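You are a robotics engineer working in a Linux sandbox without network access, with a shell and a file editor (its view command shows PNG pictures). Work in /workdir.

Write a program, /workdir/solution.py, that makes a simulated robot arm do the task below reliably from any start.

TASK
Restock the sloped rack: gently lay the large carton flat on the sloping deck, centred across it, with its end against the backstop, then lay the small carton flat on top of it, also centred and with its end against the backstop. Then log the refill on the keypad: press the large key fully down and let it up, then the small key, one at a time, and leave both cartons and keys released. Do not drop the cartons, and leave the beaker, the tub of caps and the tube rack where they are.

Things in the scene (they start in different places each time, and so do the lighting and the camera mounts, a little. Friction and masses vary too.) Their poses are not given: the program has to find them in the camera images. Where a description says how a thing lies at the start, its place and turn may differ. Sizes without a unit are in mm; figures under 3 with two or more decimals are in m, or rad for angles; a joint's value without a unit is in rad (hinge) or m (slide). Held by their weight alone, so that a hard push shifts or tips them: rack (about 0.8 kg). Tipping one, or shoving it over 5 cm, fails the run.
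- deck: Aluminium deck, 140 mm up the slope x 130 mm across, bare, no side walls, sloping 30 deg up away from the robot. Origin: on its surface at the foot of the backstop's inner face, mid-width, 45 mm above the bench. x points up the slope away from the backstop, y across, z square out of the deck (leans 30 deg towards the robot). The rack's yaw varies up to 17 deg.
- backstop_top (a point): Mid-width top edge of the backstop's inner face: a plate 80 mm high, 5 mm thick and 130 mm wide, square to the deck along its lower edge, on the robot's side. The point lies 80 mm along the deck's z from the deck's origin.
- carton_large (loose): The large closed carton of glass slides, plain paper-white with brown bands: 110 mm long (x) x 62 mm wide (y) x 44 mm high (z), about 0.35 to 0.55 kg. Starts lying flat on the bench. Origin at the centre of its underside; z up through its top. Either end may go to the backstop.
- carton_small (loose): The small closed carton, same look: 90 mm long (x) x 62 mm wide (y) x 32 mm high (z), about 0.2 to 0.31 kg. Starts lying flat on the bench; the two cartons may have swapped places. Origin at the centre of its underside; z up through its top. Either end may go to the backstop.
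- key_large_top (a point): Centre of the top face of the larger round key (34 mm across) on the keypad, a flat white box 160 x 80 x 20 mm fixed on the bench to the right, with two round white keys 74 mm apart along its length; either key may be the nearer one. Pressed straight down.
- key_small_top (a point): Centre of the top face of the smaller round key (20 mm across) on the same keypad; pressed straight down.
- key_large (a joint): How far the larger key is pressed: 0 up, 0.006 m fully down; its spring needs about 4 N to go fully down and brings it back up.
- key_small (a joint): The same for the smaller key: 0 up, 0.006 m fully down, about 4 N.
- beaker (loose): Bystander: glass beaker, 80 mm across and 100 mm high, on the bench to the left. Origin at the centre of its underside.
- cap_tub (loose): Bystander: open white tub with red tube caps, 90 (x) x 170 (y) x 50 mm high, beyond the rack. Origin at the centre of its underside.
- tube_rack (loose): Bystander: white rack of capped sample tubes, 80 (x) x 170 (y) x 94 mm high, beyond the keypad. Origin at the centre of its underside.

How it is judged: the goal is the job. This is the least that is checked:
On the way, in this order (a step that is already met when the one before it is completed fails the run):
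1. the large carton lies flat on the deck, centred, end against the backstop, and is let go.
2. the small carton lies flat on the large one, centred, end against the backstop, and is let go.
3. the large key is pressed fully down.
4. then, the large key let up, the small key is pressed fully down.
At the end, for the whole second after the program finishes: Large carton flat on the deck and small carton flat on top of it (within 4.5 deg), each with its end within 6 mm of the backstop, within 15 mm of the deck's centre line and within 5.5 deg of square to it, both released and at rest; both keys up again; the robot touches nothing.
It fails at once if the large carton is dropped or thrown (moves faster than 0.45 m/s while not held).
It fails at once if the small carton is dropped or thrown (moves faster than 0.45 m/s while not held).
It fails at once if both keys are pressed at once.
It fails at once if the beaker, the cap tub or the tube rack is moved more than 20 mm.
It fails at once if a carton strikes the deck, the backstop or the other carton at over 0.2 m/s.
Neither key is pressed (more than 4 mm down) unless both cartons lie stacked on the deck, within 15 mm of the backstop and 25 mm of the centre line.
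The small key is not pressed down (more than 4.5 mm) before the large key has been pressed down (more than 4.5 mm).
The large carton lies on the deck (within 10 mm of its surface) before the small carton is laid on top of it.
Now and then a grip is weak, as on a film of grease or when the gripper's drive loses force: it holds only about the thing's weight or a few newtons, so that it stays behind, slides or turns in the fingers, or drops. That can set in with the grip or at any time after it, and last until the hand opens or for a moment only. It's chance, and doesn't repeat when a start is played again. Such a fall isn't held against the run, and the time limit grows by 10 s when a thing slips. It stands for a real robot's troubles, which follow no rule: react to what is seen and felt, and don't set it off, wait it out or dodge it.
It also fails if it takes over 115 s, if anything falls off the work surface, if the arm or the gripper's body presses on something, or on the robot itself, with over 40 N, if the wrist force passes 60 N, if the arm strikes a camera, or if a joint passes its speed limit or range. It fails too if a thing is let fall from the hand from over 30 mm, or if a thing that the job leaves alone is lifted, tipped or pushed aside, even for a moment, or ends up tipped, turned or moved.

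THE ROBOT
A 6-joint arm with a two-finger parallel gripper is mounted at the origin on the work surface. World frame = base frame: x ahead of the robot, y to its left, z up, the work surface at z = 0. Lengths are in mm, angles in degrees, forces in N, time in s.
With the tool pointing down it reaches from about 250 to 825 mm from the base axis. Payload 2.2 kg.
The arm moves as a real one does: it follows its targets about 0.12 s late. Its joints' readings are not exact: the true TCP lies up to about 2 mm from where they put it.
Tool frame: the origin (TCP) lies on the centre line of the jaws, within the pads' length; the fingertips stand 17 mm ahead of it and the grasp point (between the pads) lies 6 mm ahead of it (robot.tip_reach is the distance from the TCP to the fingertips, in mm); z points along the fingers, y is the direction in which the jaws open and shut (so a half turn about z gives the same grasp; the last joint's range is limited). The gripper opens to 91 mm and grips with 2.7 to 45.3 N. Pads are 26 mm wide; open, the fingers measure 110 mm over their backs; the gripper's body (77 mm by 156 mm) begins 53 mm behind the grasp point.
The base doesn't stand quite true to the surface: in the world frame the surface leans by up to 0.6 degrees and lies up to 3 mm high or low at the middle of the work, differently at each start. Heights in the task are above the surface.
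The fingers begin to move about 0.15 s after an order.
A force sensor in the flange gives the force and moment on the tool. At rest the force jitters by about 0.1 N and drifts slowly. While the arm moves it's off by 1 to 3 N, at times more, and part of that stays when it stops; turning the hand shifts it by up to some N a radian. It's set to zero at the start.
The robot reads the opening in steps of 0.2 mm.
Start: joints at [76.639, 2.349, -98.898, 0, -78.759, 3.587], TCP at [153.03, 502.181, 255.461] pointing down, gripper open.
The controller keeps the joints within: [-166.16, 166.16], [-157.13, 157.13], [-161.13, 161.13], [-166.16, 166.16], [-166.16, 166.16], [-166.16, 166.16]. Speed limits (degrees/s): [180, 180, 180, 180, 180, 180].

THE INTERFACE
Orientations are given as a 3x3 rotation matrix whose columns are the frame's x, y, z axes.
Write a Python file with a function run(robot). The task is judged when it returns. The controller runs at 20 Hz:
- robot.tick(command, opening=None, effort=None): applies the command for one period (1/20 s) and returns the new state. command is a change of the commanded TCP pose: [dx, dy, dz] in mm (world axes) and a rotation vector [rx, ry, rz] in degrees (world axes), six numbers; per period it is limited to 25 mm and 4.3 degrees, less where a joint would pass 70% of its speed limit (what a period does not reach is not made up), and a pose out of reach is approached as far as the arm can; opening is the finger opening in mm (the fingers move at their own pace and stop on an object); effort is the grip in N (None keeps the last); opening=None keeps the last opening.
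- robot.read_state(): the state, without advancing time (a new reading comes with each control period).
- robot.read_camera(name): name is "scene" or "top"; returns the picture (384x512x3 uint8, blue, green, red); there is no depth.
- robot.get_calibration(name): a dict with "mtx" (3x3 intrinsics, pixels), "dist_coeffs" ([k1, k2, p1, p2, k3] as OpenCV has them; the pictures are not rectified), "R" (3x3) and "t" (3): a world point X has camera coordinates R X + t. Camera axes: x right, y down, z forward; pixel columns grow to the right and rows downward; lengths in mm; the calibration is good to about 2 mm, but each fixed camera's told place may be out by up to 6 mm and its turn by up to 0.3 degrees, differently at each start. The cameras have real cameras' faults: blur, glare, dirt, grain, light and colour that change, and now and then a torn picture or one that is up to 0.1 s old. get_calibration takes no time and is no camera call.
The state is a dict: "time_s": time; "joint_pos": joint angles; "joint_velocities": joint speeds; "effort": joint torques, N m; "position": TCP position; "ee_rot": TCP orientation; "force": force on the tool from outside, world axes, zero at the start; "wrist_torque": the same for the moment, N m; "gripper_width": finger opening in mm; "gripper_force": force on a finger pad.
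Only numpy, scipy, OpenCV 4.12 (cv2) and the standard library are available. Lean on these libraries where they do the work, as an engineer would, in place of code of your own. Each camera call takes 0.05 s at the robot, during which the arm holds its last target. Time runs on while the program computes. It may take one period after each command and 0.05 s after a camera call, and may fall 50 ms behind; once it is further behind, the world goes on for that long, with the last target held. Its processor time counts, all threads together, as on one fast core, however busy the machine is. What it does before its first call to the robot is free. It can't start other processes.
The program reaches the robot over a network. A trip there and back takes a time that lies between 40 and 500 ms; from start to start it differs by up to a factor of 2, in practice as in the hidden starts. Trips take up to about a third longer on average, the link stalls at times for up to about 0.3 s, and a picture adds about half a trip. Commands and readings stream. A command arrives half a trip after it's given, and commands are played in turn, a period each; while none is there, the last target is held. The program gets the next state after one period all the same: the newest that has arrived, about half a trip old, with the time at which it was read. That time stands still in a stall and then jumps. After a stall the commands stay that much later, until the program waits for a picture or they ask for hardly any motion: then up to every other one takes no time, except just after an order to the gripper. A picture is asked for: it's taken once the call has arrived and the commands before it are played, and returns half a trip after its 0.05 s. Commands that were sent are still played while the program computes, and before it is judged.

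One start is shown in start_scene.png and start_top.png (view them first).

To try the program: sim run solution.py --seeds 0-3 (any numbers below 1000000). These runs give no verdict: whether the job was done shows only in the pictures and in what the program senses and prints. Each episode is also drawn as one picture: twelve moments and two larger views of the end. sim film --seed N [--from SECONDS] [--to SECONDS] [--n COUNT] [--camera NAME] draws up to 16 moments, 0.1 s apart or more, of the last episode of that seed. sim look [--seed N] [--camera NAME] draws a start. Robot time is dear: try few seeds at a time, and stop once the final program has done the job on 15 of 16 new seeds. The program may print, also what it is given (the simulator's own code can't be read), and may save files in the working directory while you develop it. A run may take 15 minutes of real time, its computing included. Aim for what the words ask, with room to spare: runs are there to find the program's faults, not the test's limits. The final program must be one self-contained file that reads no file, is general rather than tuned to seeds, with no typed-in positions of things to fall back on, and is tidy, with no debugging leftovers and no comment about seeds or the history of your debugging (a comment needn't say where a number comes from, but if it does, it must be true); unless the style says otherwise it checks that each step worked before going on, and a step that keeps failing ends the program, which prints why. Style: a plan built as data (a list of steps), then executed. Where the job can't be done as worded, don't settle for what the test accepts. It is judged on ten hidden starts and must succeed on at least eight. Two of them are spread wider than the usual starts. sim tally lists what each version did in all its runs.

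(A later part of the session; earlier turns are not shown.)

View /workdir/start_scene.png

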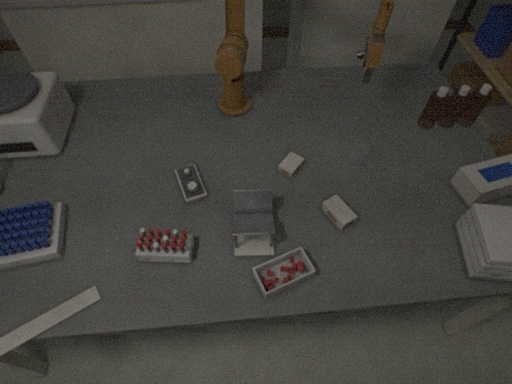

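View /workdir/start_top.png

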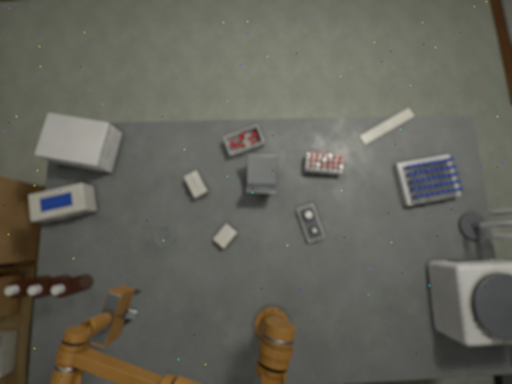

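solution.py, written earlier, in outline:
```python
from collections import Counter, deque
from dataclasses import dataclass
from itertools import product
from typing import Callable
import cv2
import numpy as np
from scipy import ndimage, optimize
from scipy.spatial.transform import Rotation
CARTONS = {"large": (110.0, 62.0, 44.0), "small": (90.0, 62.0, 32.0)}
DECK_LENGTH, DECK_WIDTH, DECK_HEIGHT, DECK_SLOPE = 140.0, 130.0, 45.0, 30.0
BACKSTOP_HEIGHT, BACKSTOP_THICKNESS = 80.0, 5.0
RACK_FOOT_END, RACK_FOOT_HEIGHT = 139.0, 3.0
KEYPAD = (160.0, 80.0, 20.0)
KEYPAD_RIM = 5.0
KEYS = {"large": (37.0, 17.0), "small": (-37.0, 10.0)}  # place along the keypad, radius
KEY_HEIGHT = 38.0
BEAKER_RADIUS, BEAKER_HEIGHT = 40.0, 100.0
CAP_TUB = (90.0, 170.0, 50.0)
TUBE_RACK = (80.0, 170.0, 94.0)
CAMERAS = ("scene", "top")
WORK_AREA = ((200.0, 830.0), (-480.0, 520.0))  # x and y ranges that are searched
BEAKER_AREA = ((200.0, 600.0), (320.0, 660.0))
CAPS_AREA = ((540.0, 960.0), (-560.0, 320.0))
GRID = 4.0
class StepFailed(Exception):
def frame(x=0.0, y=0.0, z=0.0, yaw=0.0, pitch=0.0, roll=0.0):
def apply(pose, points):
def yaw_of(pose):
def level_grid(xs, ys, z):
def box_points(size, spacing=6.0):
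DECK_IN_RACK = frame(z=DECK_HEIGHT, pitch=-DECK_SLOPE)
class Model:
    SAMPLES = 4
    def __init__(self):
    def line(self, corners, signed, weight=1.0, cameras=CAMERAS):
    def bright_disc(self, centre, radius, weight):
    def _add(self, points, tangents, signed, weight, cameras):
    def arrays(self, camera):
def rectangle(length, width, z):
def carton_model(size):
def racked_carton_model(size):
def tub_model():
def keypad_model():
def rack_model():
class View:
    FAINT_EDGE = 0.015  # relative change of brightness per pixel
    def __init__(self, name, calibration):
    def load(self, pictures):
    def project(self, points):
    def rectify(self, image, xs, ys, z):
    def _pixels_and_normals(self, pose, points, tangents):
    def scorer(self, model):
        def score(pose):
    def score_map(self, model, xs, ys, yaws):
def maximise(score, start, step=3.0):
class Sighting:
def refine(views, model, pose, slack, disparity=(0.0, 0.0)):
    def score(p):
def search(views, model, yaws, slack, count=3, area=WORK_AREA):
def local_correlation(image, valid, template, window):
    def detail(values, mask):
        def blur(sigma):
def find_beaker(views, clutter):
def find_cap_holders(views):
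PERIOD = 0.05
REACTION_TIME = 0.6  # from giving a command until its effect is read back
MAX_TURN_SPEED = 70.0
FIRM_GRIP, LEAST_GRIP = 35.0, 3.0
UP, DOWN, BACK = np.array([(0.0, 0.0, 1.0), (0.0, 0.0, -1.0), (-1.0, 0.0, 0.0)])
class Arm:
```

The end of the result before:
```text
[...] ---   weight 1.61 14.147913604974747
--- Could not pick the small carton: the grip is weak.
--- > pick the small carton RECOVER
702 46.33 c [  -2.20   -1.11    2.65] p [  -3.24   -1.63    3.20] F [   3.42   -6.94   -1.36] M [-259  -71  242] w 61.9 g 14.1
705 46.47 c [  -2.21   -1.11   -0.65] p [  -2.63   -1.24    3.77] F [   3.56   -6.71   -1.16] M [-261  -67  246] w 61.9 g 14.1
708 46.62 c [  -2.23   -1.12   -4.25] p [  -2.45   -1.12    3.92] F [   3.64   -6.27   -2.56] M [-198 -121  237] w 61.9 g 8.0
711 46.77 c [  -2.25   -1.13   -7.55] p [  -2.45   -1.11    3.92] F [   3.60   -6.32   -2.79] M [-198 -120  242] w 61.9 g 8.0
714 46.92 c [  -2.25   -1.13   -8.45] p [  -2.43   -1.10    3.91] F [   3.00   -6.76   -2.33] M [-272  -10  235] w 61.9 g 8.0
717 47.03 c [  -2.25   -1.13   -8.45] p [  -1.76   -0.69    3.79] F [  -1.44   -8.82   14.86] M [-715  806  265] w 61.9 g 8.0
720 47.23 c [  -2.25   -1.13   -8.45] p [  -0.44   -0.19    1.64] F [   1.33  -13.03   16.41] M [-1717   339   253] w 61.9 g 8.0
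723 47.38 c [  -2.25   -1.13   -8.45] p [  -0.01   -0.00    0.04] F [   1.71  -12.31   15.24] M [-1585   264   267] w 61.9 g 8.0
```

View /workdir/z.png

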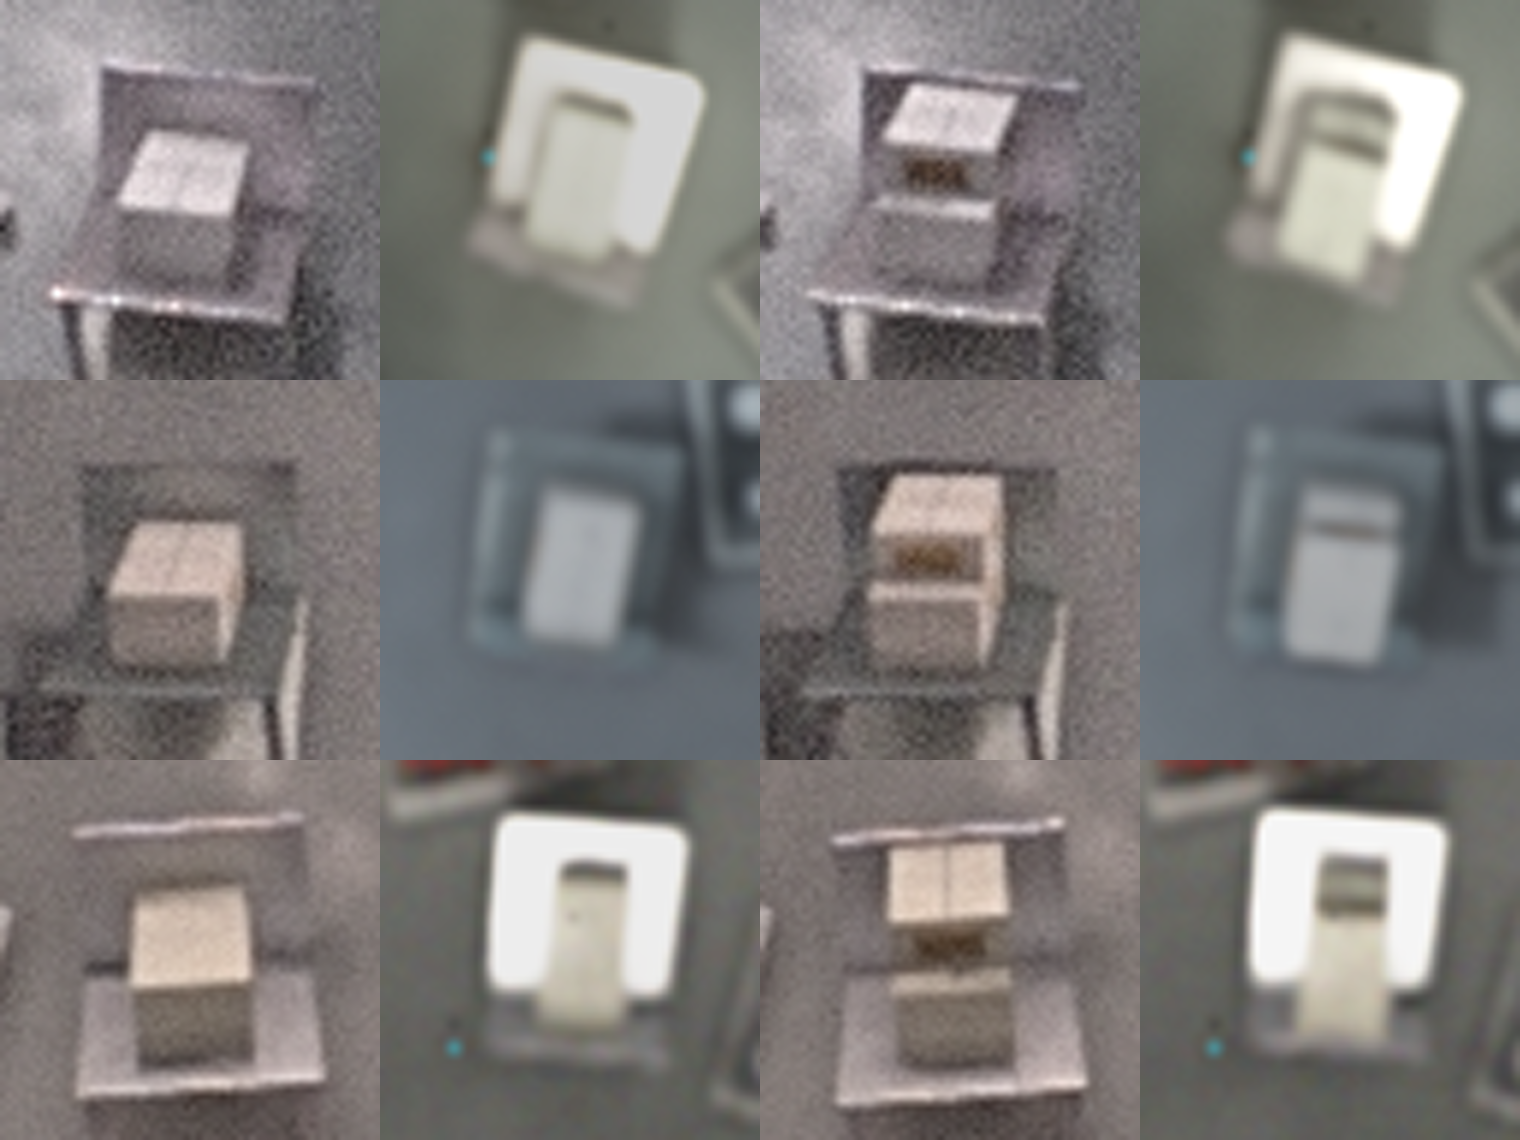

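```bash
cd /workdir; cat > t7.py <<'E'
import pickle,sys,re
from solution import *
def newm(size,eye):
    top, bottom = rectangle(*size), rectangle(*size[:2], 0)
    m=Model();m.line(top,signed=False,cameras=("top",));S=("scene",)
    m.line(top[3:5],True,cameras=S)
    m.line([top[1],top[2],bottom[2],bottom[1],top[1]],False,cameras=S)
    for side,(a,b,far) in((-1,(0,1,0)),(1,(2,3,3))):
        if side*eye[1]>size[1]/2+30:
            m.line([top[a],top[b]],False,.5,cameras=S);m.line([bottom[a],bottom[b]],False,.5,cameras=S);m.line([top[far],bottom[far]],False,cameras=S)
        else:m.line([top[a],top[b]],True,cameras=S)
    return m
for s in sys.argv[1:]:
    d=pickle.load(open(f'data/run{s}.pkl','rb'));ks=sorted({k for k,n,_ in d['ims'] if n=='top'})
    V=[View(n,d['cal'][n]) for n in CAMERAS]
    for k in ks:
        for v in V:v.load([i for kk,m,i in d['ims'] if kk==k and m==v.name])
        if k==ks[0]:
            dd=np.mean([search(V,carton_model(z),CARTON_YAWS,8)[0].disparity for z in CARTONS.values()],0);V[0].shift[:2]=dd;V[1].shift[:2]=-dd
            rack=search(V,rack_model(),np.arange(-28,29,4),3)[0].pose
        rack=refine(V,rack_model(),rack,3).pose;o=f'{s} {k} rack {rack[:2,3].round(1)} {yaw_of(rack):.1f}'
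        for n,z in CARTONS.items():
            slot=rack@DECK_IN_RACK@frame(z[0]/2,0,STACK_BASE[n]);eye=apply(np.linalg.inv(slot),-V[0].rot.T@V[0].t)
            for m in(racked_carton_model(z),newm(z,eye)):
                f=refine(V,m,slot,2);e=np.linalg.inv(slot)@f.pose;o+=f' | {n[0]} {f.score:.2f} ({V[0].scorer(m)(f.pose):.1f}) {e[0,3]:.1f} {e[1,3]:.1f} {yaw_of(f.pose):.1f}'
        print(o)
E
export OMP_NUM_THREADS=1 OPENBLAS_NUM_THREADS=1; python3 t7.py 4 5 6
```

```text
4 8 rack [514.9  24.1] -15.3 | l 0.80 (1.0) 9.8 1.7 -16.4 | l 0.81 (1.1) 10.0 -2.4 -18.8 | s 0.72 (0.7) 2.4 -0.3 -10.9 | s 1.02 (1.0) -2.8 17.0 -45.2
4 487 rack [517.3  24.5] -15.9 | l 2.44 (2.9) 1.5 -2.3 -13.5 | l 2.51 (3.0) 1.6 -2.9 -12.2 | s 1.40 (1.6) 0.0 3.7 -15.3 | s 1.69 (1.9) 12.0 -0.0 -8.1
4 1012 rack [520.7  25.8] -17.1 | l 1.48 (0.8) -4.2 -6.2 -8.4 | l 1.67 (0.9) -3.9 -2.6 -15.6 | s 2.99 (3.3) -0.4 -5.0 -14.3 | s 2.87 (3.0) -0.4 -4.8 -10.7
5 8 rack [ 476.  -127.3] -7.2 | l 0.75 (0.8) 11.6 -4.9 -8.5 | l 0.79 (0.9) 12.8 -0.0 -15.8 | s 0.84 (1.1) 1.0 4.3 -8.6 | s 0.85 (1.2) 1.0 4.3 -9.6
5 576 rack [ 478.9 -126.9] -7.5 | l 3.06 (3.1) -3.8 -1.6 -6.2 | l 3.08 (3.2) -3.8 -2.1 -5.7 | s 2.37 (1.9) 19.3 7.1 -7.8 | s 2.43 (2.1) 17.6 3.3 -0.8
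5 1162 rack [ 480.  -126.8] -7.4 | l 1.83 (1.1) -5.9 -1.5 -5.8 | l 2.57 (2.4) -20.2 -8.6 0.6 | s 3.10 (3.2) -2.5 -0.5 -4.5 | s 3.13 (3.3) -2.1 -0.9 -7.3
6 8 rack [608.2 -30. ] -4.0 | l 0.76 (0.9) 0.1 6.2 -8.4 | l 0.77 (0.9) -1.3 6.3 -9.6 | s 0.84 (0.9) 16.2 -1.2 -15.1 | s 0.84 (0.9) 16.2 -1.2 -15.1
6 558 rack [611.6 -29.6] -3.9 | l 2.38 (2.4) 2.7 -1.8 -2.3 | l 2.80 (3.2) 3.0 -2.1 -3.7 | s 1.50 (1.3) 7.1 0.8 -6.7 | s 1.50 (1.3) 7.1 0.8 -6.7
6 793 rack [614.7 -29.9] -3.9 | l 2.47 (2.4) -1.4 -1.8 -2.6 | l 2.88 (3.2) -1.2 -2.1 -3.7 | s 1.71 (1.5) 2.9 1.3 -7.8 | s 1.71 (1.5) 2.9 1.3 -7.8
6 1343 rack [615.9 -30.1] -3.6 | l 1.63 (1.0) 0.6 -2.5 -3.5 | l 2.00 (1.8) 0.9 -2.6 -3.4 | s 2.63 (2.9) 4.7 -1.5 -3.1 | s 2.73 (3.1) 1.1 -1.9 -6.9
```

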